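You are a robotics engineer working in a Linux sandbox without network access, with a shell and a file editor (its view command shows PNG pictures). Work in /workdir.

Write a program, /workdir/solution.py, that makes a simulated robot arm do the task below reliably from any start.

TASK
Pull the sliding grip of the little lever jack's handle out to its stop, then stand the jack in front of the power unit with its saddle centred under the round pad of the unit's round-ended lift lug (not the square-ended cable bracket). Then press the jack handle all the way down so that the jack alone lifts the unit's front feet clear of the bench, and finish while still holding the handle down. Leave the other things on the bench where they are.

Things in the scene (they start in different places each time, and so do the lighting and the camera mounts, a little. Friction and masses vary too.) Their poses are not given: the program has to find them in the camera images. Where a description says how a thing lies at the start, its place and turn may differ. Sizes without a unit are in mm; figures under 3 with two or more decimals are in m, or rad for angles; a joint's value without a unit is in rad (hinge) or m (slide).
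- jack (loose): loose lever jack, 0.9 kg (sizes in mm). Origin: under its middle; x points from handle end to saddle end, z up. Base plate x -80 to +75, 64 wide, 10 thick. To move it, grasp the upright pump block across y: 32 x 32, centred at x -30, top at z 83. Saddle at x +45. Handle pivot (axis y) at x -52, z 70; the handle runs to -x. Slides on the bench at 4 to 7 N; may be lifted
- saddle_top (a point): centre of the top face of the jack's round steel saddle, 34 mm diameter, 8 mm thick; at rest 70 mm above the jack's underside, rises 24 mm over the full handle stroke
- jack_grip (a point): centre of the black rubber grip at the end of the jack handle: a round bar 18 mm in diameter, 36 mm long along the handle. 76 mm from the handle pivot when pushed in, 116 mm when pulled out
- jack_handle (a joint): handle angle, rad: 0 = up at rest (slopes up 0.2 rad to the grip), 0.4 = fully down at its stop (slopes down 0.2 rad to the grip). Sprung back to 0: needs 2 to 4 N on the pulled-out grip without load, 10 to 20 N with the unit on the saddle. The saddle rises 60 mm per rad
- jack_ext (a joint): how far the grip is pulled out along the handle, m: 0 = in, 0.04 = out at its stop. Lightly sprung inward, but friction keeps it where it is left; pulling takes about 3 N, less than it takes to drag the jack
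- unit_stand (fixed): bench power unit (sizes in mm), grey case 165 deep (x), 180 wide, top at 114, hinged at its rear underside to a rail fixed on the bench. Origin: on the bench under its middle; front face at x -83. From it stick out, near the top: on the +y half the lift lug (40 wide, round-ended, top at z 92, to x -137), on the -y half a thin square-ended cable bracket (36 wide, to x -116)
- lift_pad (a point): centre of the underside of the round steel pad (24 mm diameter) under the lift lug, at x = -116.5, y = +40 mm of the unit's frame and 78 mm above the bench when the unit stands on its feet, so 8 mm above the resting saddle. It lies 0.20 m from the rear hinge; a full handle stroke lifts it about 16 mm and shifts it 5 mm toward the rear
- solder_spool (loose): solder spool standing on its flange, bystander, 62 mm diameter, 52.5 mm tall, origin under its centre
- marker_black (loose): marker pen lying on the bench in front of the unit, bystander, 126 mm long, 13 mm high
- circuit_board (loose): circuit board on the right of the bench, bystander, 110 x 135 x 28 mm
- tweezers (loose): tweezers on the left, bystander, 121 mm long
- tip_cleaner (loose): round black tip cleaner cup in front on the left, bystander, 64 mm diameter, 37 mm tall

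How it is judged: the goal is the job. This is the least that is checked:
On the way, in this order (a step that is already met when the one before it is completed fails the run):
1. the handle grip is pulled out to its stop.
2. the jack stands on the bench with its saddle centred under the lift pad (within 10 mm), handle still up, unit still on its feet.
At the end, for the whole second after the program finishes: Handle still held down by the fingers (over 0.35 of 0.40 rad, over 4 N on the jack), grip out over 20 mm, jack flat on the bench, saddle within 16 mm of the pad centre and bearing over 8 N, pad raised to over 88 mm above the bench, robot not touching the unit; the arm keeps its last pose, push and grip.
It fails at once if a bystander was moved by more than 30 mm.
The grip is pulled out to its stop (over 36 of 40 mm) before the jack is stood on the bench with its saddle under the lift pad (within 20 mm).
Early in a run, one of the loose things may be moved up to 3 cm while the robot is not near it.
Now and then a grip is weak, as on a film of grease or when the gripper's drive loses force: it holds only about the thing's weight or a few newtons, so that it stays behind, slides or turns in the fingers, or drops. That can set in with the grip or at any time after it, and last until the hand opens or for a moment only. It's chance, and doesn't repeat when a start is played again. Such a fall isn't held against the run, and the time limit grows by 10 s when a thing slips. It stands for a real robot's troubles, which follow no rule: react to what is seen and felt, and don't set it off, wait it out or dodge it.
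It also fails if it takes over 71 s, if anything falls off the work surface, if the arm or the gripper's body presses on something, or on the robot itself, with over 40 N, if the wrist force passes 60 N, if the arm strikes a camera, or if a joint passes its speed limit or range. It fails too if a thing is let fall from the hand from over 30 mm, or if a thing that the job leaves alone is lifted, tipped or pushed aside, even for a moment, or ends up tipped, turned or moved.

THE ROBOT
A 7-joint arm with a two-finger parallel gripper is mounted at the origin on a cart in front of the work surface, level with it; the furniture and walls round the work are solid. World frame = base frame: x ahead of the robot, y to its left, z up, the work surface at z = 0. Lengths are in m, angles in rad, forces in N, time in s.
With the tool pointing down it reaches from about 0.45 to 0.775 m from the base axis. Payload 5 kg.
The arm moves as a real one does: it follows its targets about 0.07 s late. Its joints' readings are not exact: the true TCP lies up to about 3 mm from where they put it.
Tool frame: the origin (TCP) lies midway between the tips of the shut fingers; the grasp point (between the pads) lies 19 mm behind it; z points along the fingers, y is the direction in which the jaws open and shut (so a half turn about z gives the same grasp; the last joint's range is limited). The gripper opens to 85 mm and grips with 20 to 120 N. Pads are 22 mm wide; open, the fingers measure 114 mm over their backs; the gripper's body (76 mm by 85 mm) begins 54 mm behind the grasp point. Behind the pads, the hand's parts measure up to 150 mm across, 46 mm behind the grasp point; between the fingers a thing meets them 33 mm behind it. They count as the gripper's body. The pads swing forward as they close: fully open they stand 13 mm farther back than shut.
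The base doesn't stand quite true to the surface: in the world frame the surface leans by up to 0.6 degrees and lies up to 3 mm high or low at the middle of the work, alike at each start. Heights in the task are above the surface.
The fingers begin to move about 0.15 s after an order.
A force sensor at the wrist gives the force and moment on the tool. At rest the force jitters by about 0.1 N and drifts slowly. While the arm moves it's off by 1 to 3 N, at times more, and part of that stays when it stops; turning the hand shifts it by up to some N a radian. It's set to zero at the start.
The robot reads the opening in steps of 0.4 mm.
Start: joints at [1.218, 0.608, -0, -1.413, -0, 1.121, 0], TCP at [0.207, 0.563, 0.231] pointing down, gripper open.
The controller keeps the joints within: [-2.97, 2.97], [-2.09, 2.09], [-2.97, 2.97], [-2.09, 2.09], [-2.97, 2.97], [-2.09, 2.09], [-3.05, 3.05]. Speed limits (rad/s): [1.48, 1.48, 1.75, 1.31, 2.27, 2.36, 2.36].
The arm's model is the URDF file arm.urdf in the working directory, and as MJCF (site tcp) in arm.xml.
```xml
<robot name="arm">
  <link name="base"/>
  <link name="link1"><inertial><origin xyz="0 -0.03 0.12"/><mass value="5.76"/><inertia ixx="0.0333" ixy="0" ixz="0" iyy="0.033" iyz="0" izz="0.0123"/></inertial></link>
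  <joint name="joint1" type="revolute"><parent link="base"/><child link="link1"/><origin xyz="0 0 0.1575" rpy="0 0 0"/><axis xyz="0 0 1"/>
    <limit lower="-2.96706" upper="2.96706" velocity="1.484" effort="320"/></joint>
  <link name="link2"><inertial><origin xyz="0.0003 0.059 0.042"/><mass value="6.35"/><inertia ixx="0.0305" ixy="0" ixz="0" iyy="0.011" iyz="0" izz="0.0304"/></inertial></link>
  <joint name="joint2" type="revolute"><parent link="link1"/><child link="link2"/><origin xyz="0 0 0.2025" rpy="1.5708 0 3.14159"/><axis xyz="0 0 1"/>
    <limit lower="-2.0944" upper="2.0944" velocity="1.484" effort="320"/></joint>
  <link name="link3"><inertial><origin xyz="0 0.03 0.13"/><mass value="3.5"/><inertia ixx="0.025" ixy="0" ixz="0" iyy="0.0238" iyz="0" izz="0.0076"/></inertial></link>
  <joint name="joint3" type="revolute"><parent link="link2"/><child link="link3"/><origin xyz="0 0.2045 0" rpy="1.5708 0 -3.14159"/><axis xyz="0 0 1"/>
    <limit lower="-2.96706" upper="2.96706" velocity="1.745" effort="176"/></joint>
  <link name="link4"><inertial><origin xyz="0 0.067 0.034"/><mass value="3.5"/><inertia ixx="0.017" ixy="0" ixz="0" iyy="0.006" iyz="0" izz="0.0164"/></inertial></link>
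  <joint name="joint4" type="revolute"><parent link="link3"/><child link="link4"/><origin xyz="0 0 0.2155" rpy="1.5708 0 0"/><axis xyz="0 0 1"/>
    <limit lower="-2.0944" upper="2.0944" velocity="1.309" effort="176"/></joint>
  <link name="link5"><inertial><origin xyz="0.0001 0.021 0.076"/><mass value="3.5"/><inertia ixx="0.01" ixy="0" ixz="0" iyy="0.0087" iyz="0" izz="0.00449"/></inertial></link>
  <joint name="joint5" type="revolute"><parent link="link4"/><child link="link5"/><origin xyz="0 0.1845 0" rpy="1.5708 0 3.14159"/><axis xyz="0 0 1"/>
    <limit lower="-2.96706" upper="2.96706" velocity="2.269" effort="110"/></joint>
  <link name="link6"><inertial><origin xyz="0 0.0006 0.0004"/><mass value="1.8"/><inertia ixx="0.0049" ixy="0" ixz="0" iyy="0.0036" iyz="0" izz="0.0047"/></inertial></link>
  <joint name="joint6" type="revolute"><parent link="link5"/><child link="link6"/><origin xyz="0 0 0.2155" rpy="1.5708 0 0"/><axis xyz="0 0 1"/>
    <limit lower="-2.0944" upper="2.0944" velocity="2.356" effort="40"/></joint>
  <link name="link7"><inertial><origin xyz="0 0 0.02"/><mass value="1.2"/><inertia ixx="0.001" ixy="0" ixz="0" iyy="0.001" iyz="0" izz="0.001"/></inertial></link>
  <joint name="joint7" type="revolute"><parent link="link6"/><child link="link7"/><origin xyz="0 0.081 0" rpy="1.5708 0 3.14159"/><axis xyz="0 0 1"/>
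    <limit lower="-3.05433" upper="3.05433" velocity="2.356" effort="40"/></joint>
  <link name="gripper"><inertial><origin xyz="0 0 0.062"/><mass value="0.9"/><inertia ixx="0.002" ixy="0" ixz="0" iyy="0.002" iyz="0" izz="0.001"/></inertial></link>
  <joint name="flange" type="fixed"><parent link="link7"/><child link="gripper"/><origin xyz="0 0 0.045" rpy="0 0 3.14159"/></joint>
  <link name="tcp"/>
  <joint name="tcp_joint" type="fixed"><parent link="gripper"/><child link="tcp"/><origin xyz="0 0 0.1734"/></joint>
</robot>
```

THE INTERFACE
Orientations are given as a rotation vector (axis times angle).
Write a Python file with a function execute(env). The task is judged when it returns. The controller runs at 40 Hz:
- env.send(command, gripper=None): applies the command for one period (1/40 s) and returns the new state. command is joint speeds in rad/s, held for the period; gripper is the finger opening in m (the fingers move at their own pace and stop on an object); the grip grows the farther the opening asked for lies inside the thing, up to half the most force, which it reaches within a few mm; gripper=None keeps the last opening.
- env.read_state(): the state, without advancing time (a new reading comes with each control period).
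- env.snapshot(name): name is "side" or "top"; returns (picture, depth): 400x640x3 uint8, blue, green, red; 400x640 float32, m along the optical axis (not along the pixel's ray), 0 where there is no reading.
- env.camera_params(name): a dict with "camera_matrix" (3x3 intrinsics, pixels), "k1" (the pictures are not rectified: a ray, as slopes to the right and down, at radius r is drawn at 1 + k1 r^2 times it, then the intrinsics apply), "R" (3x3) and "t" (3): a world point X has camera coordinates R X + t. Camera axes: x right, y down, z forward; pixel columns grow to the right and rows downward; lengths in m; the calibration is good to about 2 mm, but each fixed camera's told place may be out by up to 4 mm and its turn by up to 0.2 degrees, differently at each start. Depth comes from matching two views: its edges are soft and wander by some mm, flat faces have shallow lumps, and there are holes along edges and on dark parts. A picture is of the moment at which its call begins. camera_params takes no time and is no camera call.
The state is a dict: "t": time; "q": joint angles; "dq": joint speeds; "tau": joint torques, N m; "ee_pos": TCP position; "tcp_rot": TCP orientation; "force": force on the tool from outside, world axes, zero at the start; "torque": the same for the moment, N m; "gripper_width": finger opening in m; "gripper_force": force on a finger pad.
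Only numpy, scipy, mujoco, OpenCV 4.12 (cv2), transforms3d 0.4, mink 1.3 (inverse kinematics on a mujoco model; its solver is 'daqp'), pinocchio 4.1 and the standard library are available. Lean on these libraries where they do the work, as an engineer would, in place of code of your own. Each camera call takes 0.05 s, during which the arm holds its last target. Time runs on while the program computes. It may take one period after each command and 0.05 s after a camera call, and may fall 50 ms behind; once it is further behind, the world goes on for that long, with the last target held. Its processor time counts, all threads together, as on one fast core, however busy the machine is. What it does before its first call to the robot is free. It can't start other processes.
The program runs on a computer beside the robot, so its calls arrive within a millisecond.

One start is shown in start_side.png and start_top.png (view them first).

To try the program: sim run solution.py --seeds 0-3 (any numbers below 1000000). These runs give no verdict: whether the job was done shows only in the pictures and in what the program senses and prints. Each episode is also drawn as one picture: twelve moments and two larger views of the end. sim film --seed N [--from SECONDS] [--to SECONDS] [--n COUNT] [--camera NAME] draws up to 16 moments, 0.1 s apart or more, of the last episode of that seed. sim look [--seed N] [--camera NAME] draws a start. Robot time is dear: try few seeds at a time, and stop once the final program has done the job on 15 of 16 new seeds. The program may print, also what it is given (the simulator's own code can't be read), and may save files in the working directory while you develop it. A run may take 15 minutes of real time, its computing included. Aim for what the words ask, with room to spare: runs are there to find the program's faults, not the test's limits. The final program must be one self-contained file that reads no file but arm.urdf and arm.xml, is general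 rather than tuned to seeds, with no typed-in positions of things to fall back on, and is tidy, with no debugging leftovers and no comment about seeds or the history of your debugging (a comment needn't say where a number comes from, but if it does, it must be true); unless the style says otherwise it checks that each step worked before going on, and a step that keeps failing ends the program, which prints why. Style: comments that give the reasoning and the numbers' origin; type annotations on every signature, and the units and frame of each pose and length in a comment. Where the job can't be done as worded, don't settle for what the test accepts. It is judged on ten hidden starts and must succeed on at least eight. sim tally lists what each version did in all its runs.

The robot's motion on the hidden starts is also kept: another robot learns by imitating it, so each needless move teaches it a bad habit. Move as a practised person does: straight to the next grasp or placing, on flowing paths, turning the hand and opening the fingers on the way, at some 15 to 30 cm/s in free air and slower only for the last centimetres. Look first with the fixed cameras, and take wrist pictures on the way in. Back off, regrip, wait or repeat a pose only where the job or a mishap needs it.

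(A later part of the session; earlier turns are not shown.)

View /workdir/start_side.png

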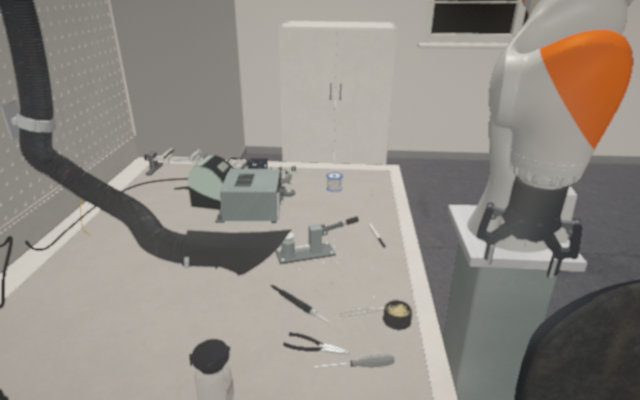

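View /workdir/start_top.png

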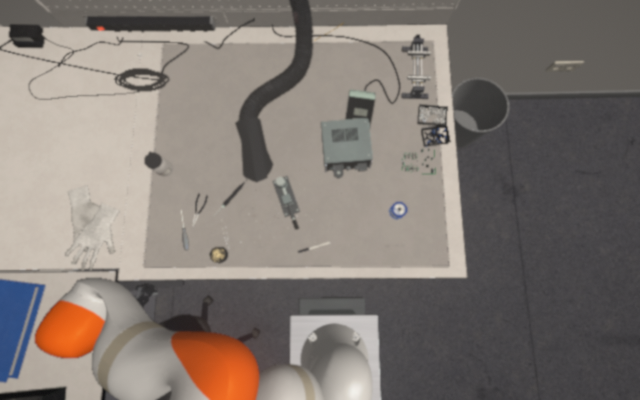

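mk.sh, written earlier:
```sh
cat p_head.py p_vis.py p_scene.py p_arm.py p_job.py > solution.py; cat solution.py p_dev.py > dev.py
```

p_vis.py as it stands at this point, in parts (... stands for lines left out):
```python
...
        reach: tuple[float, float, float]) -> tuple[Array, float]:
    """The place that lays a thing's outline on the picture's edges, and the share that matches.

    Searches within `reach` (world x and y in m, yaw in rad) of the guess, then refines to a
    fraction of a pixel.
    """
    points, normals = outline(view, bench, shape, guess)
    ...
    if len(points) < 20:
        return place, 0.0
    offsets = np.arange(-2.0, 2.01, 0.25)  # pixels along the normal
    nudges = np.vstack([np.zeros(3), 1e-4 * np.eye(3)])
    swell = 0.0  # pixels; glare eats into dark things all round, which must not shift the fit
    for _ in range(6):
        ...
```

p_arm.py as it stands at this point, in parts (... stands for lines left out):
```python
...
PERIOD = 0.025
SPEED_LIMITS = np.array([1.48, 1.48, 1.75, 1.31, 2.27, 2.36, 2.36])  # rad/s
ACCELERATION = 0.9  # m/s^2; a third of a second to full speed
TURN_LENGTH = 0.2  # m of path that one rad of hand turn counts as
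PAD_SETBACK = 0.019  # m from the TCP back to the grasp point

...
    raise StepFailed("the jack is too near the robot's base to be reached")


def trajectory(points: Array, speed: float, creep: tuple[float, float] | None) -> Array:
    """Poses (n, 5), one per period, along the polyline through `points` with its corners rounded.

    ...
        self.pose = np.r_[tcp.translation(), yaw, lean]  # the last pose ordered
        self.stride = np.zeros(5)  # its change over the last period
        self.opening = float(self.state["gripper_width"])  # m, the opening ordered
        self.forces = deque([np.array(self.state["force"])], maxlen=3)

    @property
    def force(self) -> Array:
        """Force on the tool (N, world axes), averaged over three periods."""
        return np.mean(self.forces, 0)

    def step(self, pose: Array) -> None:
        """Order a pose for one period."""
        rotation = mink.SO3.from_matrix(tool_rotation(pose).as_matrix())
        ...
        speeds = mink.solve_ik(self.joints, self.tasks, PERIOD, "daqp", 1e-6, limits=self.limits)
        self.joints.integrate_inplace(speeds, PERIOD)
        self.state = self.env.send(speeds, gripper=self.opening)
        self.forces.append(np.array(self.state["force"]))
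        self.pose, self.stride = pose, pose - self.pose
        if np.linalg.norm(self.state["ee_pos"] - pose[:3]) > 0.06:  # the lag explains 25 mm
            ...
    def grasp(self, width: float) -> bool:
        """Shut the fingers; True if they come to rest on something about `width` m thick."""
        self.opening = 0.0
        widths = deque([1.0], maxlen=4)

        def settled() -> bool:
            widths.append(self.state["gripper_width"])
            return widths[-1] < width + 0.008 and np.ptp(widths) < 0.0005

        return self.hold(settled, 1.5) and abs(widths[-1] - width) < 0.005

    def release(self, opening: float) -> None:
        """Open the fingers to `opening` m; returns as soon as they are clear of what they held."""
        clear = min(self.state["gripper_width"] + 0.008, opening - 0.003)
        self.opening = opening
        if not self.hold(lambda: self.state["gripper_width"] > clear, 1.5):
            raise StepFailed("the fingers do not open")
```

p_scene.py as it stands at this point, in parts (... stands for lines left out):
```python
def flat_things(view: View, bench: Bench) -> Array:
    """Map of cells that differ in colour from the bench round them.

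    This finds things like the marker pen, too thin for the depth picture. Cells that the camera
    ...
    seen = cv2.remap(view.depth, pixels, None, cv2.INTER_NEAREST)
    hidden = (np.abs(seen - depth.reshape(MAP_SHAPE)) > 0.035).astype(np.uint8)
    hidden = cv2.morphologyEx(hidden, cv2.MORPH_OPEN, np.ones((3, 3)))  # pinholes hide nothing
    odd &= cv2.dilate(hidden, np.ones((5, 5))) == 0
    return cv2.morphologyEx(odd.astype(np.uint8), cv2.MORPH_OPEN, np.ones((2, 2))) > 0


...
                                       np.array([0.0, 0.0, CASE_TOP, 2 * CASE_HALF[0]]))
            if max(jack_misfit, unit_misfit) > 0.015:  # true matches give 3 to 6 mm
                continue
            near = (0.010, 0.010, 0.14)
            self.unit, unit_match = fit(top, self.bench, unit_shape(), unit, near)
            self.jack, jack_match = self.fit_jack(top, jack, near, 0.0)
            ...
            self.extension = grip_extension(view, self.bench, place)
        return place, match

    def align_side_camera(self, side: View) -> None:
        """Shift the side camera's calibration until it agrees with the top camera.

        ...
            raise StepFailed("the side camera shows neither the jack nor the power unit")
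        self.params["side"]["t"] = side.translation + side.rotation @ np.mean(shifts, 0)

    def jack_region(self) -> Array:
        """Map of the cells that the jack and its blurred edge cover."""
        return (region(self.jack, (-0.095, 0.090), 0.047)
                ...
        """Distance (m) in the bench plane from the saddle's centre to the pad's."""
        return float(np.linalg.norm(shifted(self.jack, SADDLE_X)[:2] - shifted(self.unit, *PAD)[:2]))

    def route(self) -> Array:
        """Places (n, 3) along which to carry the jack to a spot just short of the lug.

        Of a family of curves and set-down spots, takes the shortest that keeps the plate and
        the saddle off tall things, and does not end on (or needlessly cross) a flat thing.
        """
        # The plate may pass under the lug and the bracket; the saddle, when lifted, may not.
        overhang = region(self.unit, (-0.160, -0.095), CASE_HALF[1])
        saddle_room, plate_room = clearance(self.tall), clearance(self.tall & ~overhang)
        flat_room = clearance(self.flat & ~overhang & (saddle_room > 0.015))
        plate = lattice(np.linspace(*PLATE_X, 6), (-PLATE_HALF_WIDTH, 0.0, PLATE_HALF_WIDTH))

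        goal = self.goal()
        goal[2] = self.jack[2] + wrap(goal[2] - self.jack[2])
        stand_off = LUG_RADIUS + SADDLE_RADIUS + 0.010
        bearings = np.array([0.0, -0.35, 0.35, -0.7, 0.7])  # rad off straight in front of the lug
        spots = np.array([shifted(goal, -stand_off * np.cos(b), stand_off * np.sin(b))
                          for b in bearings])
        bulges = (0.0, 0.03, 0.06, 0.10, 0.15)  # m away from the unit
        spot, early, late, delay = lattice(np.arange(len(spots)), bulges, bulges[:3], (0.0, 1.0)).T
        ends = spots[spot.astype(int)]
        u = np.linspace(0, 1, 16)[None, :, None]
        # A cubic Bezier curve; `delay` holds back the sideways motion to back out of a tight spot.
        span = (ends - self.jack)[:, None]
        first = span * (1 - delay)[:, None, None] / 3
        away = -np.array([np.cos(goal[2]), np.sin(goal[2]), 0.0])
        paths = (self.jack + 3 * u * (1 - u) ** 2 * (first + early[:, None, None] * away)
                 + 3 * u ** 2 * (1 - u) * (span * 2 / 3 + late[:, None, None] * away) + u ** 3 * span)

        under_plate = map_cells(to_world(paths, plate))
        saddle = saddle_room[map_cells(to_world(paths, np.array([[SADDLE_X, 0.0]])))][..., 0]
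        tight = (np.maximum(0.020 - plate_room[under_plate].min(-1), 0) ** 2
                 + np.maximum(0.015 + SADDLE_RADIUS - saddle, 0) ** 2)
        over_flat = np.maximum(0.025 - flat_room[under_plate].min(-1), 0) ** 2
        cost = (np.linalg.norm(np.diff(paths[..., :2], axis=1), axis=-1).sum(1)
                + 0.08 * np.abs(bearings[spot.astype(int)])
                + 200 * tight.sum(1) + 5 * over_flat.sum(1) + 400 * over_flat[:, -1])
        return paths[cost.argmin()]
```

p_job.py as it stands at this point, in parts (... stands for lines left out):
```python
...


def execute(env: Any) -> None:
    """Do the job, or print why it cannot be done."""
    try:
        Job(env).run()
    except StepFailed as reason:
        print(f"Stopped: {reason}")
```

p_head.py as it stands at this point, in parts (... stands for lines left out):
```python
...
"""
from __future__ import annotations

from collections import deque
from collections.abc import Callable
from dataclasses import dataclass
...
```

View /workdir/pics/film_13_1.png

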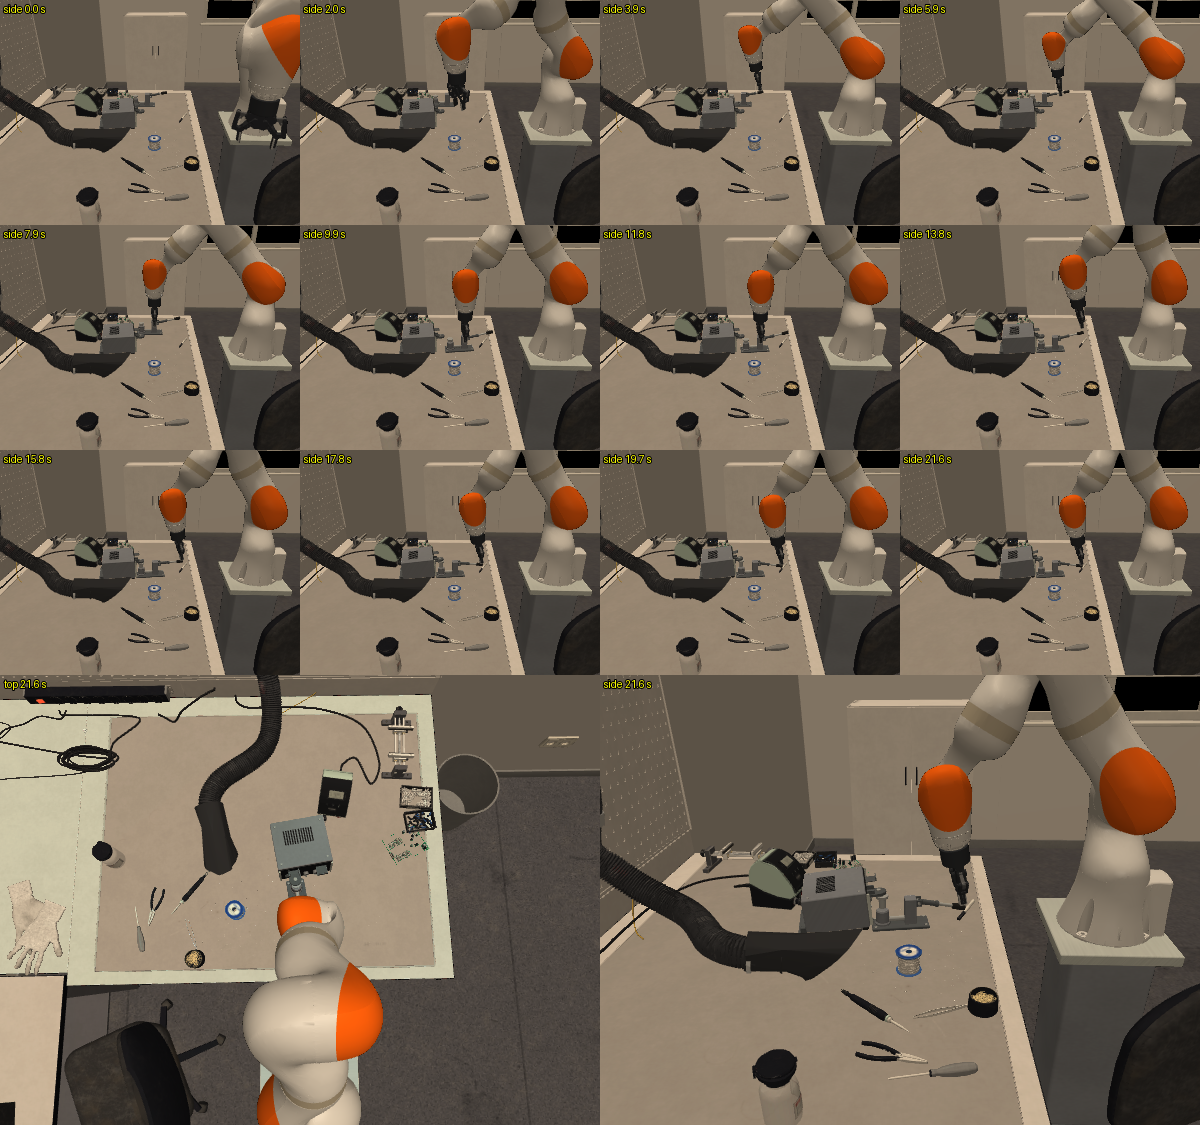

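```bash
cd /workdir; python3 - <<'E'
s=open("p_vis.py").read()
s=s.replace("""    Searches within `reach` (world x and y in m, yaw in rad) of the guess, then refines to a
    fraction of a pixel.""","""    Searches within `reach` (world x and y in m, yaw in rad) of the guess, then refines to a
    fraction of a pixel. A coordinate whose reach is zero is known and stays as it is.""")
s=s.replace("nudges = np.vstack([np.zeros(3), 1e-4 * np.eye(3)])","nudges = np.vstack([np.zeros(3), 1e-4 * np.diag(np.sign(reach))])")
open("p_vis.py","w").write(s)

s=open("p_arm.py").read()
a=s.index("def trajectory");b=s.index("class Arm")
s=s[:a]+'''def trajectory(points: Array, start_speed: float, speed: float, creep: tuple[float, float],
               sink: float) -> Array:
    """Poses (n, 5), one per period, along the polyline through `points` with its corners rounded.

    The speed (m/s) ramps from `start_speed` to `speed`, drops in bends and ends at rest. The last
    `creep` = (m, m/s) is done slowly, and the TCP never descends faster than `sink` (m/s).
    """
    degree = min(2, len(points) - 1)
    knots = np.r_[[0] * degree, np.linspace(0, 1, len(points) - degree + 1), [1] * degree]
    dense = BSpline(knots, points, degree)(np.linspace(0, 1, 400))
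    along = np.r_[0, np.linalg.norm(np.diff(dense, axis=0) * POSE_SCALE, axis=1).cumsum()]
    if along[-1] < 1e-4:
        return points[-1:]
    stations, step = np.linspace(0, along[-1], max(20, round(along[-1] / 0.001)), retstep=True)
    path = np.column_stack([np.interp(stations, along, column) for column in dense.T])
    heading = np.gradient(path[:, :3], step, axis=0)
    bend = np.linalg.norm(np.gradient(heading, step, axis=0), axis=1)
    top = np.where(stations > along[-1] - creep[0], creep[1], speed)
    top = np.minimum(top, sink / np.maximum(-heading[:, 2], 1e-6))
    square = np.minimum(top ** 2, 1.5 * ACCELERATION / (bend + 1e-6))
    square[0], square[-1] = start_speed ** 2, 0.0
    ramp = 2 * ACCELERATION * stations  # the squared speed may change by this much along the path
    square = np.minimum(np.minimum.accumulate(square - ramp) + ramp,
                        np.minimum.accumulate((square + ramp)[::-1])[::-1] - ramp)
    speeds = np.sqrt(np.maximum(square, 0))
    times = np.r_[0, (2 * step / (speeds[1:] + speeds[:-1])).cumsum()]
    ticks = np.arange(1, np.ceil(times[-1] / PERIOD) + 1) * PERIOD
    return np.column_stack([np.interp(ticks, times, column) for column in path.T])


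'''+s[b:]
s=s.replace("TURN_LENGTH = 0.2  # m of path that one rad of hand turn counts as","POSE_SCALE = np.array([1, 1, 1, 0.2, 0.2])  # one rad of hand turn counts as 0.2 m of path")
a=s.index("    def move(");b=s.index("    def hold(")
s=s[:a]+'''    def move(self, points: list[Array], speed: float, creep: tuple[float, float] = (0.0, 0.0),
             sink: float = np.inf, stop: Callable[[], bool] | None = None) -> bool:
        """Move past `points` to the last one (see `trajectory`); False if `stop` cut it short.

        A move that is cut short leaves the arm under way: the next move carries on from that
        velocity, and `halt` ends it.
        """
        lead = [self.pose + 2 * self.stride] if self.stride.any() else []
        start_speed = float(np.linalg.norm(self.stride * POSE_SCALE)) / PERIOD
        for pose in trajectory(np.array([self.pose, *lead, *points]), start_speed, speed, creep, sink):
            self.step(pose)
            if stop is not None and stop():
                return False
        self.stride = np.zeros(5)
        return True

    def halt(self) -> None:
        """Come to rest. The height order goes back at once to where the lagging arm really is,
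        because the bench pushes back with some 35 N for each further mm."""
        stride = self.stride * [1, 1, 0, 1, 1]
        periods = int(np.linalg.norm(stride * POSE_SCALE) / (2 * ACCELERATION * PERIOD ** 2))
        self.step(raised(self.pose, self.state["ee_pos"][2] - self.pose[2]))
        for left in range(periods - 1, 0, -1):
            self.step(self.pose + stride * left / periods)
        self.stride = np.zeros(5)

'''+s[b:]
s=s.replace('''        self.forces = deque([np.array(self.state["force"])], maxlen=3)
''','''        self.history = deque([self.state], maxlen=9)
''').replace('''        return np.mean(self.forces, 0)
''','''        return np.mean([state["force"] for state in list(self.history)[-3:]], 0)
''').replace('''self.forces.append(np.array(self.state["force"]))''','self.history.append(self.state)')
s=s.replace('''        widths = deque([1.0], maxlen=4)

        def settled() -> bool:
            widths.append(self.state["gripper_width"])
            return widths[-1] < width + 0.008 and np.ptp(widths) < 0.0005

        return self.hold(settled, 1.5) and abs(widths[-1] - width) < 0.005
''','''
        def settled() -> bool:
            widths = [state["gripper_width"] for state in list(self.history)[-3:]]
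            return widths[-1] < width + 0.008 and np.ptp(widths) < 0.0005

        return self.hold(settled, 1.5) and abs(self.state["gripper_width"] - width) < 0.005
''')
s=s.replace('''        clear = min(self.state["gripper_width"] + 0.008, opening - 0.003)
        self.opening = opening
        if not self.hold(lambda: self.state["gripper_width"] > clear, 1.5):''','''        clear = min(self.state["gripper_width"] + 0.005, opening - 0.003)
        self.opening = opening
        if not self.hold(lambda: self.state["gripper_width"] > clear, 3.0):''')
open("p_arm.py","w").write(s)

s=open("p_scene.py").read()
s=s.replace("def flat_things(view: View, bench: Bench) -> Array:\n    \"\"\"Map of cells that differ in colour from the bench round them.","def flat_things(view: View, bench: Bench, jack: Array, shape: Shape) -> Array:\n    \"\"\"Map of cells, other than the jack's, that differ in colour from the bench round them.")
s=s.replace("""    odd &= cv2.dilate(hidden, np.ones((5, 5))) == 0
""","""    corners = view.project(bench.points(jack, np.vstack(shape.parts + shape.screens)))[0]
    on_jack = cv2.fillConvexPoly(np.zeros(view.depth.shape, np.uint8),
                                 cv2.convexHull(np.rint(corners).astype(np.int32)), 1)
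    hidden |= cv2.remap(on_jack, pixels, None, cv2.INTER_NEAREST)
    odd &= cv2.dilate(hidden, np.ones((7, 7))) == 0
""")
a=s.index("            near = (0.010");b=s.index("    def align_side")
s=s[:a]+'''            near = (0.010, 0.010, 0.14)  # the height map's cells and turns, twice over
            self.unit, unit_match = fit(top, self.bench, unit_shape(), unit, near)
            self.jack, self.extension = jack, grip_extension(top, self.bench, jack)
            jack_match = self.fit_jack(top, near)
            self.extension = grip_extension(top, self.bench, self.jack)
            if min(jack_match, unit_match) > MATCH:
                break
        else:
            raise StepFailed("the top camera does not show both the jack and the power unit")
        self.align_side_camera(side)
        covered = (region(self.jack, (-0.095, 0.090), 0.047)  # the jack and its soft depth edge
                   | region(self.jack, (-0.160 - self.extension, 0.0), 0.025))
        self.tall = (cv2.medianBlur(heights, 3) > 0.018) & ~covered
        self.flat = flat_things(top, self.bench, self.jack, jack_shape(self.extension))

    def fit_jack(self, view: View, reach: tuple[float, float, float]) -> float:
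        """Update the jack's place from a picture; returns the share of its outline that matches."""
        place, match = fit(view, self.bench, jack_shape(self.extension), self.jack, reach)
        if match > MATCH:
            self.jack = place
        return match

'''+s[b:]
a=s.index("    def jack_region");b=s.index("    def goal")
s=s[:a]+'''    def track(self, yaw_known: bool) -> View | None:
        """Update the jack's place from a new side picture, which is returned; None if it is lost.

        The search covers a 30 mm push or slip. This view tells yaw only to about 0.04 rad, so a
        yaw that the fingers have just set is kept.
        """
        view = self.view("side")
        match = self.fit_jack(view, (0.040, 0.042, 0.0 if yaw_known else 0.21))
        return view if match > MATCH else None

'''+s[b:]
a=s.index("    def route");
s=s[:a]+'''    def route(self) -> Array:
        """Waypoints (x, y, yaw, height above the bench) that take the jack under the pad.

        Of a family of curves to spots just short of the lug, takes the shortest that keeps the
        plate and the saddle off tall things, and neither ends on nor needlessly crosses a flat one.
        """
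        goal = self.goal()
        goal[2] = self.jack[2] + wrap(goal[2] - self.jack[2])
        stand_off = LUG_RADIUS + SADDLE_RADIUS + 0.010
        if self.saddle_error() < stand_off:  # already at the lug, so there is no room to lift it
            return np.array([[*self.jack, SKIM_HEIGHT], [*goal, SKIM_HEIGHT]])

        # The plate may pass under the lug and the bracket; the saddle, when lifted, may not.
        overhang = region(self.unit, (-0.160, -0.095), CASE_HALF[1])
        saddle_room, plate_room = clearance(self.tall), clearance(self.tall & ~overhang)
        flat_room = clearance(self.flat & ~overhang & (saddle_room > 0.015))
        plate = lattice(np.linspace(*PLATE_X, 8), (-PLATE_HALF_WIDTH, 0.0, PLATE_HALF_WIDTH))

        # Cubic Bezier curves. `bearing` (rad) moves the spot round the lug, `early` and `late` (m)
        # bow the curve away from the unit, and `delay` backs out first, before going sideways.
        bearing, early, late, delay = lattice(np.linspace(-1.05, 1.05, 7), (0, 0.03, 0.06, 0.1, 0.15),
                                              (0, 0.03, 0.06), (0, 1)).T[..., None, None]
        away = np.array([-np.cos(goal[2]), -np.sin(goal[2]), 0.0])
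        left = np.array([away[1], -away[0], 0.0])
        span = goal + stand_off * (np.cos(bearing) * away + np.sin(bearing) * left) - self.jack
        u = np.linspace(0, 1, 16)[:, None]
        paths = (self.jack + 3 * u * (1 - u) ** 2 * (span * (1 - delay) / 3 + early * away)
                 + 3 * u ** 2 * (1 - u) * (span * 2 / 3 + late * away) + u ** 3 * span)

        under_plate = map_cells(to_world(paths, plate))
        saddle = saddle_room[map_cells(to_world(paths, np.array([[SADDLE_X, 0.0]])))][..., 0]
        flat_gap = flat_room[under_plate].min(-1)
        tight = (np.maximum(0.020 - plate_room[under_plate].min(-1), 0) ** 2
                 + np.maximum(0.015 + SADDLE_RADIUS - saddle, 0) ** 2)
        over_flat = np.maximum(0.020 - flat_gap, 0) ** 2
        # In m of path: 10 mm too near a tall thing costs 2 cm a sample, too near a flat thing
        # 0.5 mm, or 6 cm where the jack comes down; a slanting entry costs 8 cm a rad.
        cost = (np.linalg.norm(np.diff(paths[..., :2], axis=1), axis=-1).sum(1)
                + 200 * tight.sum(1) + 5 * over_flat.sum(1) + 600 * over_flat[:, -1]
                + 0.08 * np.abs(bearing.ravel()))
        best = cost.argmin()

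        # Stay high until the last flat thing is passed, then glide down to fit under the pad.
        places = paths[best, ::3]
        passed = max(1, int(np.ceil(np.flatnonzero(flat_gap[best] < 0.030).max(initial=0) / 3)))
        glide = places[min(passed + 1, len(places) - 1):]
        heights = np.linspace(CARRY_HEIGHT, SKIM_HEIGHT, len(glide) + 1)[1:]
        return np.vstack([np.c_[places[:passed + 1], np.full(passed + 1, CARRY_HEIGHT)],
                          np.c_[glide, heights], [*goal, SKIM_HEIGHT]])


'''
s=s.replace("def flat_things","""# ------------------------------------------------------------------------------------- scene

CARRY_HEIGHT = 0.021  # m; clears the 13 mm marker pen, yet a drop from here is harmless
SKIM_HEIGHT = 0.0035  # m; within the 8 mm between the resting saddle and the pad


def flat_things""",1)
open("p_scene.py","w").write(s)
E
cat > p_job.py <<'E'
# --------------------------------------------------------------------------------------- job

FREE_SPEED = 0.30  # m/s
NEAR_SPEED = 0.22  # m/s, round the jack and with it in hand
LAST_STRETCH = (0.015, 0.08)  # m and m/s for the end of a reach
GRIP_OPENING = 0.050  # m; 16 mm to spare on each side of the grip
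BLOCK_OPENING = 0.064  # m; 16 mm to spare on each side of the block
BLOCK_GRASP = np.array([BLOCK_X, 0.0, 0.064])  # m, jack frame; pads on the block, palm 14 mm above it
CLEAR_HEIGHT = 0.15  # m, world z; fingertips this high pass over the jack and the unit
PULLED_OUT = 0.037  # m; the 40 mm stop less three times the picture's 1 mm scatter
CENTRED = 0.006  # m; the 10 mm allowed less twice the side camera's 2 mm scatter
ATTEMPTS = 4  # for each step


class Job:
    """The three steps. Each returns None if it worked, or else what went wrong."""

    def __init__(self, env: Any) -> None:
        self.arm = Arm(env)
        self.lookout = self.arm.pose  # both cameras see the whole bench past the arm from here
        self.scene = Scene(env)
        self.skew = np.zeros(2)  # m, world xy: where the arm finds a thing, less where it is seen
        self.pulled = False

    def run(self) -> None:
        """Do whichever step the state of things calls for, until the unit is up."""
        failures: Counter[str] = Counter()
        while True:
            if not self.pulled:
                name, step = "pulling the grip out", self.pull_grip
            elif self.scene.saddle_error() > CENTRED:
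                name, step = "standing the jack under the pad", self.place_jack
            else:
                name, step = "pressing the handle", self.press_handle
            trouble = step()
            if trouble is not None:
                print(f"{self.arm.state['t']:.1f} s, {name}: {trouble}")
                failures[name] += 1
                if failures[name] == ATTEMPTS:
                    raise StepFailed(f"{name} failed {ATTEMPTS} times; the last time, {trouble}")
            elif step == self.press_handle:
                return

    # Poses and looks

    def pose_at(self, place: Array, point: Array, least: float, depth: float) -> Array:
        """The pose, jaws across the jack at `place`, with the fingertips `depth` m past a
        jack-frame point (m). It leans by `least` rad, or more if the arm's reach needs that."""
        position = self.scene.bench.points(place, point[None])[0] + np.append(self.skew, 0)
        pose = np.r_[position, wrap(place[2]), 0.0]
        pose[4] = max(least, least_lean(pose[None]))
        return advanced(pose, depth)

    def grip_pose(self) -> Array:
        """The pose that takes the grip between the pads, square to the sloping handle."""
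        return self.pose_at(self.scene.jack, on_handle(GRIP_IN + self.scene.extension),
                            REST_SLOPE, PAD_SETBACK - 0.003)

    def block_pose(self) -> Array:
        """The pose that takes the pump block, leaning as much as the whole carry will need."""
        route = [self.pose_at(waypoint[:3], BLOCK_GRASP, 0.0, 0.0) for waypoint in self.scene.route()]
        return self.pose_at(self.scene.jack, BLOCK_GRASP, max(pose[4] for pose in route), PAD_SETBACK)

    def look(self, yaw_known: bool) -> View | None:
        """With the fingers open, find the jack; returns the side picture if that showed it.

        If it did not, the arm withdraws so that the top camera can search the whole bench.
        """
        view = self.scene.track(yaw_known)
        if view is None:
            print(f"{self.arm.state['t']:.1f} s: lost sight of the jack; withdrawing to look")
            if self.arm.stride.any():
                self.arm.halt()
            above = raised(self.arm.pose, max(0.0, CLEAR_HEIGHT + 0.03 - self.arm.pose[2]))
            self.arm.move([above, *swing(above, self.lookout)], FREE_SPEED)
            self.scene.survey()
            self.pulled = self.scene.extension > PULLED_OUT
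        return view

    def reach(self, target: Callable[[], Array], opening: float) -> bool:
        """Bring the fingers, opening to `opening` m, round a part of the jack; False if blocked."""
        arm = self.arm
        arm.opening = opening
        goal = target()
        if np.linalg.norm(goal[:3] - arm.pose[:3]) > 0.25:
            # The jack may be moved while the arm is far off, so look again late on the way in.
            arm.move([*swing(arm.pose, advanced(goal, -0.10)), goal], FREE_SPEED,
                     stop=lambda: np.linalg.norm(goal[:3] - arm.pose[:3]) < 0.13)
            if self.look(yaw_known=False) is None:
                return False
            goal = target()
        aside = (goal[:2] - arm.pose[:2]) @ [-np.sin(goal[3]), np.cos(goal[3])]
        if arm.pose[2] < 0.10 and abs(aside) < 0.010:
            via = []  # the fingers are astride the handle and simply run along it
        else:
            via = [advanced(goal, -0.09), advanced(goal, -0.05)]
            if arm.pose[2] < 0.12:
                via.insert(0, raised(arm.pose, CLEAR_HEIGHT - arm.pose[2]))
        rest = arm.force
        if arm.move([*via, goal], FREE_SPEED if via else NEAR_SPEED, LAST_STRETCH,
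                    stop=lambda: np.linalg.norm(arm.force - rest) > 12):
            return True
        arm.halt()
        arm.move([raised(arm.pose, CLEAR_HEIGHT - arm.pose[2])], NEAR_SPEED)
        self.look(yaw_known=False)
        return False

    def hand_place(self) -> Array:
        """The place of a jack held by its block, as the arm's own readings have it."""
        grasp = advanced(self.arm.pose, -PAD_SETBACK)
        return shifted(grasp[[0, 1, 3]], -BLOCK_X)

    # Step 1

    def pull_grip(self) -> str | None:
        """Slide the grip out to its stop, go on to the block, and check the grip from there."""
        arm, scene = self.arm, self.scene
        if not self.reach(self.grip_pose, GRIP_OPENING):
            return "the fingers did not get round the grip"
        if not arm.grasp(2 * GRIP_RADIUS):
            arm.release(GRIP_OPENING)
            self.look(yaw_known=False)
            return "the fingers did not close on the grip"
        # The stop is hard to feel (3 N against 4 to 7 N, amid 1 to 3 N of sensor error), so pull
        # 4 mm too far: the jack just slides along.
        overpull = 0.004
        way = on_handle(GRIP_TRAVEL - scene.extension + overpull) - PIVOT
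        yaw = arm.pose[3]
        arm.move([arm.pose + [way[0] * np.cos(yaw), way[0] * np.sin(yaw), way[2], 0, 0]], 0.10)
        arm.release(BLOCK_OPENING)
        scene.jack, scene.extension = shifted(scene.jack, -overpull), GRIP_TRAVEL
        if not self.reach(self.block_pose, BLOCK_OPENING):
            return "the fingers did not get past the handle"
        view = self.look(yaw_known=True)
        if view is not None:
            scene.extension = grip_extension(view, scene.bench, scene.jack)
        self.pulled = scene.extension > PULLED_OUT
        return None if self.pulled else f"the grip is only {scene.extension * 1000:.0f} mm out"

    # Step 2

    def place_jack(self) -> str | None:
        """Carry the jack by its block, stand it under the pad, let go and check where it is."""
        arm, scene = self.arm, self.scene
        off = np.linalg.norm((self.block_pose() - arm.pose) * POSE_SCALE * [1, 1, 1, 1, 0])
        if off > 0.007 or arm.state["gripper_width"] < BLOCK_WIDTH + 0.004:
            if not self.reach(self.block_pose, BLOCK_OPENING):
                return "the fingers did not get round the block"
        empty = arm.force, arm.pitch_moment()
        held = arm.grasp(BLOCK_WIDTH)
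        view = None
        if held:
            # The fingers have centred and squared the jack. Seeing it now tells how the arm's
            # readings differ from the cameras', which would otherwise go straight into the placing.
            scene.jack[2] = arm.pose[3]
            view = scene.track(yaw_known=True)
        if view is None:
            arm.release(BLOCK_OPENING)
            self.look(yaw_known=False)
            return "the fingers did not close on the block"
        scene.flat |= flat_things(view, scene.bench, scene.jack, jack_shape(scene.extension))
        self.skew = (self.hand_place() - scene.jack)[:2]

        trouble = self.carry(*empty)
        self.set_down(empty[0])
        arm.release(BLOCK_OPENING if trouble else GRIP_OPENING)
        scene.jack = self.hand_place() - np.append(self.skew, 0)
        if self.look(yaw_known=trouble is None) is not None:
            # Across the jack the fingers were centred on it; along it, it may have slid in them.
            across = np.array([-np.sin(arm.pose[3]), np.cos(arm.pose[3])])
            self.skew = across * (across @ (self.hand_place() - scene.jack)[:2])
        if trouble is None and scene.saddle_error() > CENTRED:
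            trouble = f"the saddle is {scene.saddle_error() * 1000:.0f} mm off the pad's centre"
        return trouble

    def carry(self, empty_force: Array, empty_moment: float) -> str | None:
        """Follow the route to just above the goal, stopping if the jack slips or bumps.

        The arguments are the wrist's readings (N, world axes; N m) with the hand empty.
        """
        arm = self.arm
        start = arm.pose
        poses = []
        for *place, height in self.scene.route():
            pose = self.pose_at(np.array(place), BLOCK_GRASP, 0.0, 0.0)
            pose[4] = start[4]
            poses.append(raised(advanced(pose, PAD_SETBACK), height))
        lift = start[2] - (poses[0][2] - self.scene.route()[0, 3])
        poses = [raised(pose, lift) for pose in poses]
        trouble, aloft = None, 0

        def amiss() -> bool:
            nonlocal trouble, aloft
            load = arm.force - empty_force
            aloft += bool(aloft or arm.state["ee_pos"][2] > start[2] + 0.002)
            DEV.append((arm.state["t"], aloft, *load, arm.pitch_moment() - empty_moment))
            if aloft > 3 and load[2] > -3.0:  # the jack weighs 9 N
                trouble = "the jack's weight left the fingers"
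            elif aloft > 3 and np.hypot(*load[:2]) > 12:
                trouble = "the jack bumped into something"
            return trouble is not None

        # The descent is slow enough for a jack that hangs too low to meet the bench gently.
        if not arm.move(poses, NEAR_SPEED, (0.012, 0.04), sink=0.016, stop=amiss):
            arm.halt()
        return trouble

    def set_down(self, empty_force: Array) -> None:
        """Lower the hand until the bench bears most of the jack's weight."""
        arm = self.arm

        def landed() -> bool:
            return arm.state["force"][2] - empty_force[2] > -4.0

        if not landed():
            floor = self.pose_at(self.hand_place(), BLOCK_GRASP, arm.pose[4], PAD_SETBACK)[2] - 0.006
            arm.move([raised(arm.pose, floor - arm.pose[2])], 0.009, stop=landed)
            arm.halt()

    # Step 3

    def press_handle(self) -> str | None:
        """Push the grip down with the shut fingertips and hold it firmly on its stop."""
        arm, scene = self.arm, self.scene
        # The fingertips' inner edge does the pushing; this puts it at the grip's middle.
        spot = on_handle(GRIP_IN + GRIP_TRAVEL + 0.010) + [0, 0, GRIP_RADIUS]
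        stroke = 2 * (GRIP_IN + GRIP_TRAVEL) * np.sin(REST_SLOPE)
        touch = raised(self.pose_at(scene.jack, spot - [0, 0, stroke], REST_SLOPE, 0.0), stroke)
        if np.linalg.norm(touch[:3] - arm.pose[:3]) > 0.25:
            via = swing(arm.pose, raised(touch, 0.06))
        else:
            via = [raised(arm.pose, max(0.0, touch[2] + 0.015 - arm.pose[2])), raised(touch, 0.03)]

        def over_grip() -> bool:
            if arm.state["ee_pos"][2] > BLOCK_TOP:
                arm.opening = 0.0
            return np.linalg.norm(arm.pose[:3] - touch[:3]) < 0.010

        # The saddle meets the pad after a third of the stroke (8 of its 24 mm). The arm's and the
        # bench's heights are each unsure by 3 mm, so all else is measured from where the load is felt.
        bottom = raised(touch, -stroke - 0.015)
        arm.move([*via, raised(touch, 0.012), bottom], NEAR_SPEED, (stroke + 0.020, 0.05), stop=over_grip)
        rest = np.mean([state["force"][2] for state in arm.history])
        loaded: list[tuple[float, float]] = []  # world z (m) and push (N) while the unit is borne

        def near_stop() -> bool:
            push = arm.state["force"][2] - rest
            if loaded or arm.force[2] - rest > 6.5:  # between 2 to 4 N idle and 10 to 20 N loaded
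                loaded.append((arm.state["ee_pos"][2], push))
                return loaded[0][0] - arm.pose[2] > 0.024 or push > 32
            return touch[2] - arm.pose[2] > stroke - 0.008

        arm.move([bottom], 0.05, stop=near_stop)
        trouble = self.seat_handle(rest, loaded, bottom)
        if trouble is not None:
            arm.halt()
            arm.move([raised(touch, 0.04)], 0.08)  # lets the unit down gently
            view = self.look(yaw_known=False)
            if view is not None:
                scene.extension = grip_extension(view, scene.bench, scene.jack)
                self.pulled = scene.extension > PULLED_OUT - 0.004
        return trouble

    def seat_handle(self, rest: float, loaded: list[tuple[float, float]], bottom: Array) -> str | None:
        """Creep on to the handle's stop and settle there.

        `rest` is the wrist's idle z force (N), `loaded` the heights (m, world) and pushes (N) since
        the saddle took the unit's weight, and `bottom` the lowest pose allowed.
        """
        arm = self.arm
        if not loaded:
            return "the unit's weight never came on the handle"
        lifting = rest + np.median([push for _, push in loaded])
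        if arm.move([bottom], 0.014, stop=lambda: arm.state["force"][2] > lifting + 4):
            return "the handle's stop was not felt"
        arm.halt()
        # 6 N on the stop holds it surely; about 25 N would tip the jack over its plate's rear edge.
        for _ in range(12):
            error = arm.state["force"][2] - lifting - 6
            arm.step(raised(arm.pose, np.clip(2e-5 * error, -2e-4, 2e-4)))
        travel = loaded[0][0] - arm.state["ee_pos"][2]
        if not 0.025 < travel < 0.038:  # two thirds of the stroke is 31 mm
            return f"the handle stopped {travel * 1000:.0f} mm after taking the load, not 31 mm"
        if arm.force[2] < lifting + 2:
            return "the push on the handle did not hold"
        print(f"Done at {arm.state['t']:.1f} s: saddle {self.scene.saddle_error() * 1000:.1f} mm off "
              f"the pad's centre, {lifting - rest:.1f} N lifted the unit over {travel * 1000:.1f} mm "
              f"of handle travel, holding with {arm.force[2] - rest:.1f} N.")
        return None

DEV=[]
def execute(env: Any) -> None:
    """Do the job, or print why it cannot be done."""
    try:
        Job(env).run()
    except StepFailed as reason:
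        print(f"Stopped: {reason}")
E
python3 - <<'E'
s=open("p_head.py").read().replace("import deque","import Counter, deque");open("p_head.py","w").write(s)
s=open("p_arm.py").read()
s=s.replace("def trajectory(",'''def swing(start: Array, end: Array) -> list[Array]:
    """Waypoint poses from `start` to `end`: straight, but kept within reach round the base."""
    poses = np.linspace(start, end, 4)[1:]
    radius = np.linalg.norm(poses[:-1, :2], axis=1, keepdims=True)
    poses[:-1, :2] *= np.maximum(1, 0.46 / radius)
    return list(poses)


def trajectory(''')
s=s.replace('''    def step(self''','''    def pitch_moment(self) -> float:
        """Moment (N m) about the jaws' axis over the last 0.2 s, less what accelerating explains."""
        states = list(self.history)
        ahead = np.array([np.cos(self.pose[3]), np.sin(self.pose[3]), 0.0])
        moment = np.mean([state["torque"] for state in states[1:]], 0) @ [-ahead[1], ahead[0], 0.0]
        times = np.array([state["t"] for state in states])
        acceleration = 2 * np.polyfit(times - times[0], [state["ee_pos"] @ ahead for state in states], 2)[0]
        return float(moment - 0.25 * acceleration)

    def step(self''')
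open("p_arm.py","w").write(s)
E
cat >> p_dev.py <<'E'
_fj=Scene.fit_jack
def _fit(s,v,reach):
    g=s.jack.copy();m=_fj(s,v,reach);print("  fit t=%.2f"%s.env.read_state()["t"],"guess",g,"delta mm",((s.jack-g)*1e3).round(1),"match %.2f ext %.1f"%(m,s.extension*1e3));return m
Scene.fit_jack=_fit
_ge=grip_extension
def grip_extension(*a):
    e=_ge(*a);print("  ext %.1f"%(e*1e3));return e
_run=Job.run
def _run2(s):
    _run(s)
    d=np.array(DEV);d=d[d[:,1]>9] if (d[:,1]>9).any() else d
    print("  carry fz",d[:,4].min(),d[:,4].max(),"fxy",np.hypot(d[:,2],d[:,3]).max(),"pitch",d[:,5].min(),np.median(d[:,5]),d[:,5].max(),"skew",s.skew)
    if TRUTH:
        a=s.arm;sc=s.scene;e0=shifted(sc.jack,SADDLE_X)-shifted(sc.unit,*PAD)
        a.move([raised(a.pose,.06)],.1);up=raised(a.pose,.06);a.move([up,*swing(up,s.lookout)[:2]],.35)
        v=sc.view("top");j,m=fit(v,sc.bench,jack_shape(.04),sc.jack,(.015,.015,.07))
        print("  TRUTH saddle-pad",((shifted(j,SADDLE_X)-shifted(sc.unit,*PAD))*1e3).round(1),"believed",(e0*1e3).round(1),"m %.2f"%m,"ext %.1f"%(_ge(v,sc.bench,j)*1e3))
Job.run=_run2
TRUTH=True
E
sh mk.sh; sim run dev.py --seeds 0-3
```

```text
seed 0: ran (17.37 s, 0.07 s of it while the program computed)
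  peaks (forces smoothed over 0.04 s; joint_speed as a share of its limit): {'wrist_N': 23.13, 'joint_speed': 0.48}
  printed:
    data/r_754966927.pkl
      ext -0.5
      fit t=0.10 guess [ 0.5345 -0.3198  0.1745] delta mm [  2.1  -2.2 -32.3] match 0.79 ext -0.5
      ext 2.0
      fit t=3.37 guess [ 0.5367 -0.322   0.1423] delta mm [  3.2 -19.6   1. ] match 0.78 ext 2.0
      fit t=6.62 guess [ 0.5359 -0.3421  0.1432] delta mm [ 0.8 -0.3  0. ] match 0.79 ext 40.0
      ext 41.0
      fit t=7.12 guess [ 0.5367 -0.3424  0.1432] delta mm [ 0.3 -0.2  0. ] match 0.84 ext 41.0
      fit t=10.47 guess [ 0.6246  0.0425 -0.2246] delta mm [-2.7  2.9  0. ] match 0.77 ext 41.0
    Done at 13.6 s: saddle 5.3 mm off the pad's centre, 16.3 N lifted the unit over 30.5 mm of handle travel, holding with 21.1 N.
      carry fz -9.860299406245703 -5.791616918676071 fxy 2.9190522061536246 pitch 0.051408251017698164 0.10660732836503319 0.14525473221707513 skew [-0.0004 -0.0019]
      TRUTH saddle-pad [-3.2  4.3  4.1] believed [-4.2  3.2 -0. ] m 0.76 ext 35.0
seed 1: ran (17.5 s, 0.17 s of it while the program computed)
  peaks (forces smoothed over 0.04 s; joint_speed as a share of its limit): {'wrist_N': 24.79, 'joint_speed': 0.54}
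  printed:
    data/r_754963924.pkl
      ext 0.5
      fit t=0.28 guess [ 0.6  -0.22  0.  ] delta mm [ 5.2  2.7 30.9] match 0.72 ext 0.5
      ext 6.0
      fit t=3.15 guess [ 0.6052 -0.2173  0.0309] delta mm [ 23.2 -11.6 -23. ] match 0.69 ext 6.0
      fit t=6.35 guess [ 0.6245 -0.2289  0.0079] delta mm [-1.4  4.8  0. ] match 0.60 ext 40.0
      ext 39.0
      fit t=6.85 guess [ 0.623  -0.2241  0.0079] delta mm [-0.5  1.   0. ] match 0.64 ext 39.0
      fit t=10.45 guess [0.5502 0.0291 0.1711] delta mm [-0.1  1.9  0. ] match 0.88 ext 39.0
    Done at 13.7 s: saddle 2.3 mm off the pad's centre, 17.2 N lifted the unit over 31.4 mm of handle travel, holding with 22.2 N.
      carry fz -9.575108156922282 -6.905156824070637 fxy 3.3006015326326454 pitch 0.12644287807594853 0.1824084677901341 0.23447559224078862 skew [ 0.0013 -0.0078]
      TRUTH saddle-pad [-0.5  0.6 -7.9] believed [-1.5  1.7 -0. ] m 0.74 ext 34.5
seed 2: ran (16.57 s, 0.07 s of it while the program computed)
  peaks (forces smoothed over 0.04 s; joint_speed as a share of its limit): {'wrist_N': 24.23, 'joint_speed': 0.56}
  printed:
    data/r_754964879.pkl
      ext -0.5
      fit t=0.17 guess [ 0.59  -0.155  0.   ] delta mm [  5.5  -3.1 -63.8] match 0.72 ext -0.5
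      ext 6.0
      fit t=2.83 guess [ 0.5955 -0.1581 -0.0638] delta mm [ 15.    8.4 -15.1] match 0.64 ext 6.0
      fit t=5.97 guess [ 0.6065 -0.1494 -0.0788] delta mm [-0.8  1.9  0. ] match 0.63 ext 40.0
      ext 39.0
      fit t=6.47 guess [ 0.6057 -0.1475 -0.0788] delta mm [-0.2 -0.1  0. ] match 0.68 ext 39.0
      fit t=9.70 guess [ 0.5796  0.0396 -0.1472] delta mm [-1.1 -0.2  0. ] match 0.84 ext 39.0
    Done at 12.8 s: saddle 2.6 mm off the pad's centre, 17.7 N lifted the unit over 30.3 mm of handle travel, holding with 22.7 N.
      carry fz -10.384919519032769 -6.597995453053472 fxy 3.1427146488621993 pitch 0.0928215474742424 0.147136504722517 0.2085820444759513 skew [-0.0002 -0.0013]
      TRUTH saddle-pad [-0.3  2.1  2.5] believed [-2.6  0.1 -0. ] m 0.73 ext 35.5
seed 3: ran (17.18 s, 0.06 s of it while the program computed)
  peaks (forces smoothed over 0.04 s; joint_speed as a share of its limit): {'wrist_N': 21.47, 'joint_speed': 0.5}
  printed:
    data/r_754963900.pkl
      ext 1.5
      fit t=0.16 guess [ 0.5232 -0.1897  0.3491] delta mm [  6.9   0.3 -40.8] match 0.65 ext 1.5
      ext 9.0
      fit t=3.01 guess [ 0.53   -0.1894  0.3082] delta mm [ 21.6  -9.8 -22.7] match 0.89 ext 9.0
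      fit t=6.13 guess [ 0.5478 -0.2003  0.2855] delta mm [-0.6 -0.5  0. ] match 0.87 ext 40.0
      ext 40.5
      fit t=6.63 guess [ 0.5472 -0.2009  0.2855] delta mm [ 0.3 -0.6  0. ] match 0.87 ext 40.5
      fit t=10.33 guess [ 0.5727  0.101  -0.0837] delta mm [-1.9  1.7  0. ] match 0.86 ext 40.5
    Done at 13.5 s: saddle 3.9 mm off the pad's centre, 14.7 N lifted the unit over 31.3 mm of handle travel, holding with 19.6 N.
      carry fz -10.187571703008997 -6.872876299954599 fxy 3.3286582674452903 pitch 0.09967934155016184 0.15447792200077007 0.20725194280892234 skew [-0.     -0.0004]
      TRUTH saddle-pad [-3.1  2.2 16.6] believed [-3.4  1.9 -0. ] m 0.75 ext 36.0
seed 0 drawn, picture: /workdir/pics/film_17_0.png
seed 1 drawn, picture: /workdir/pics/film_17_1.png
seed 2 drawn, picture: /workdir/pics/film_17_2.png
seed 3 drawn, picture: /workdir/pics/film_17_3.png
4 run
```

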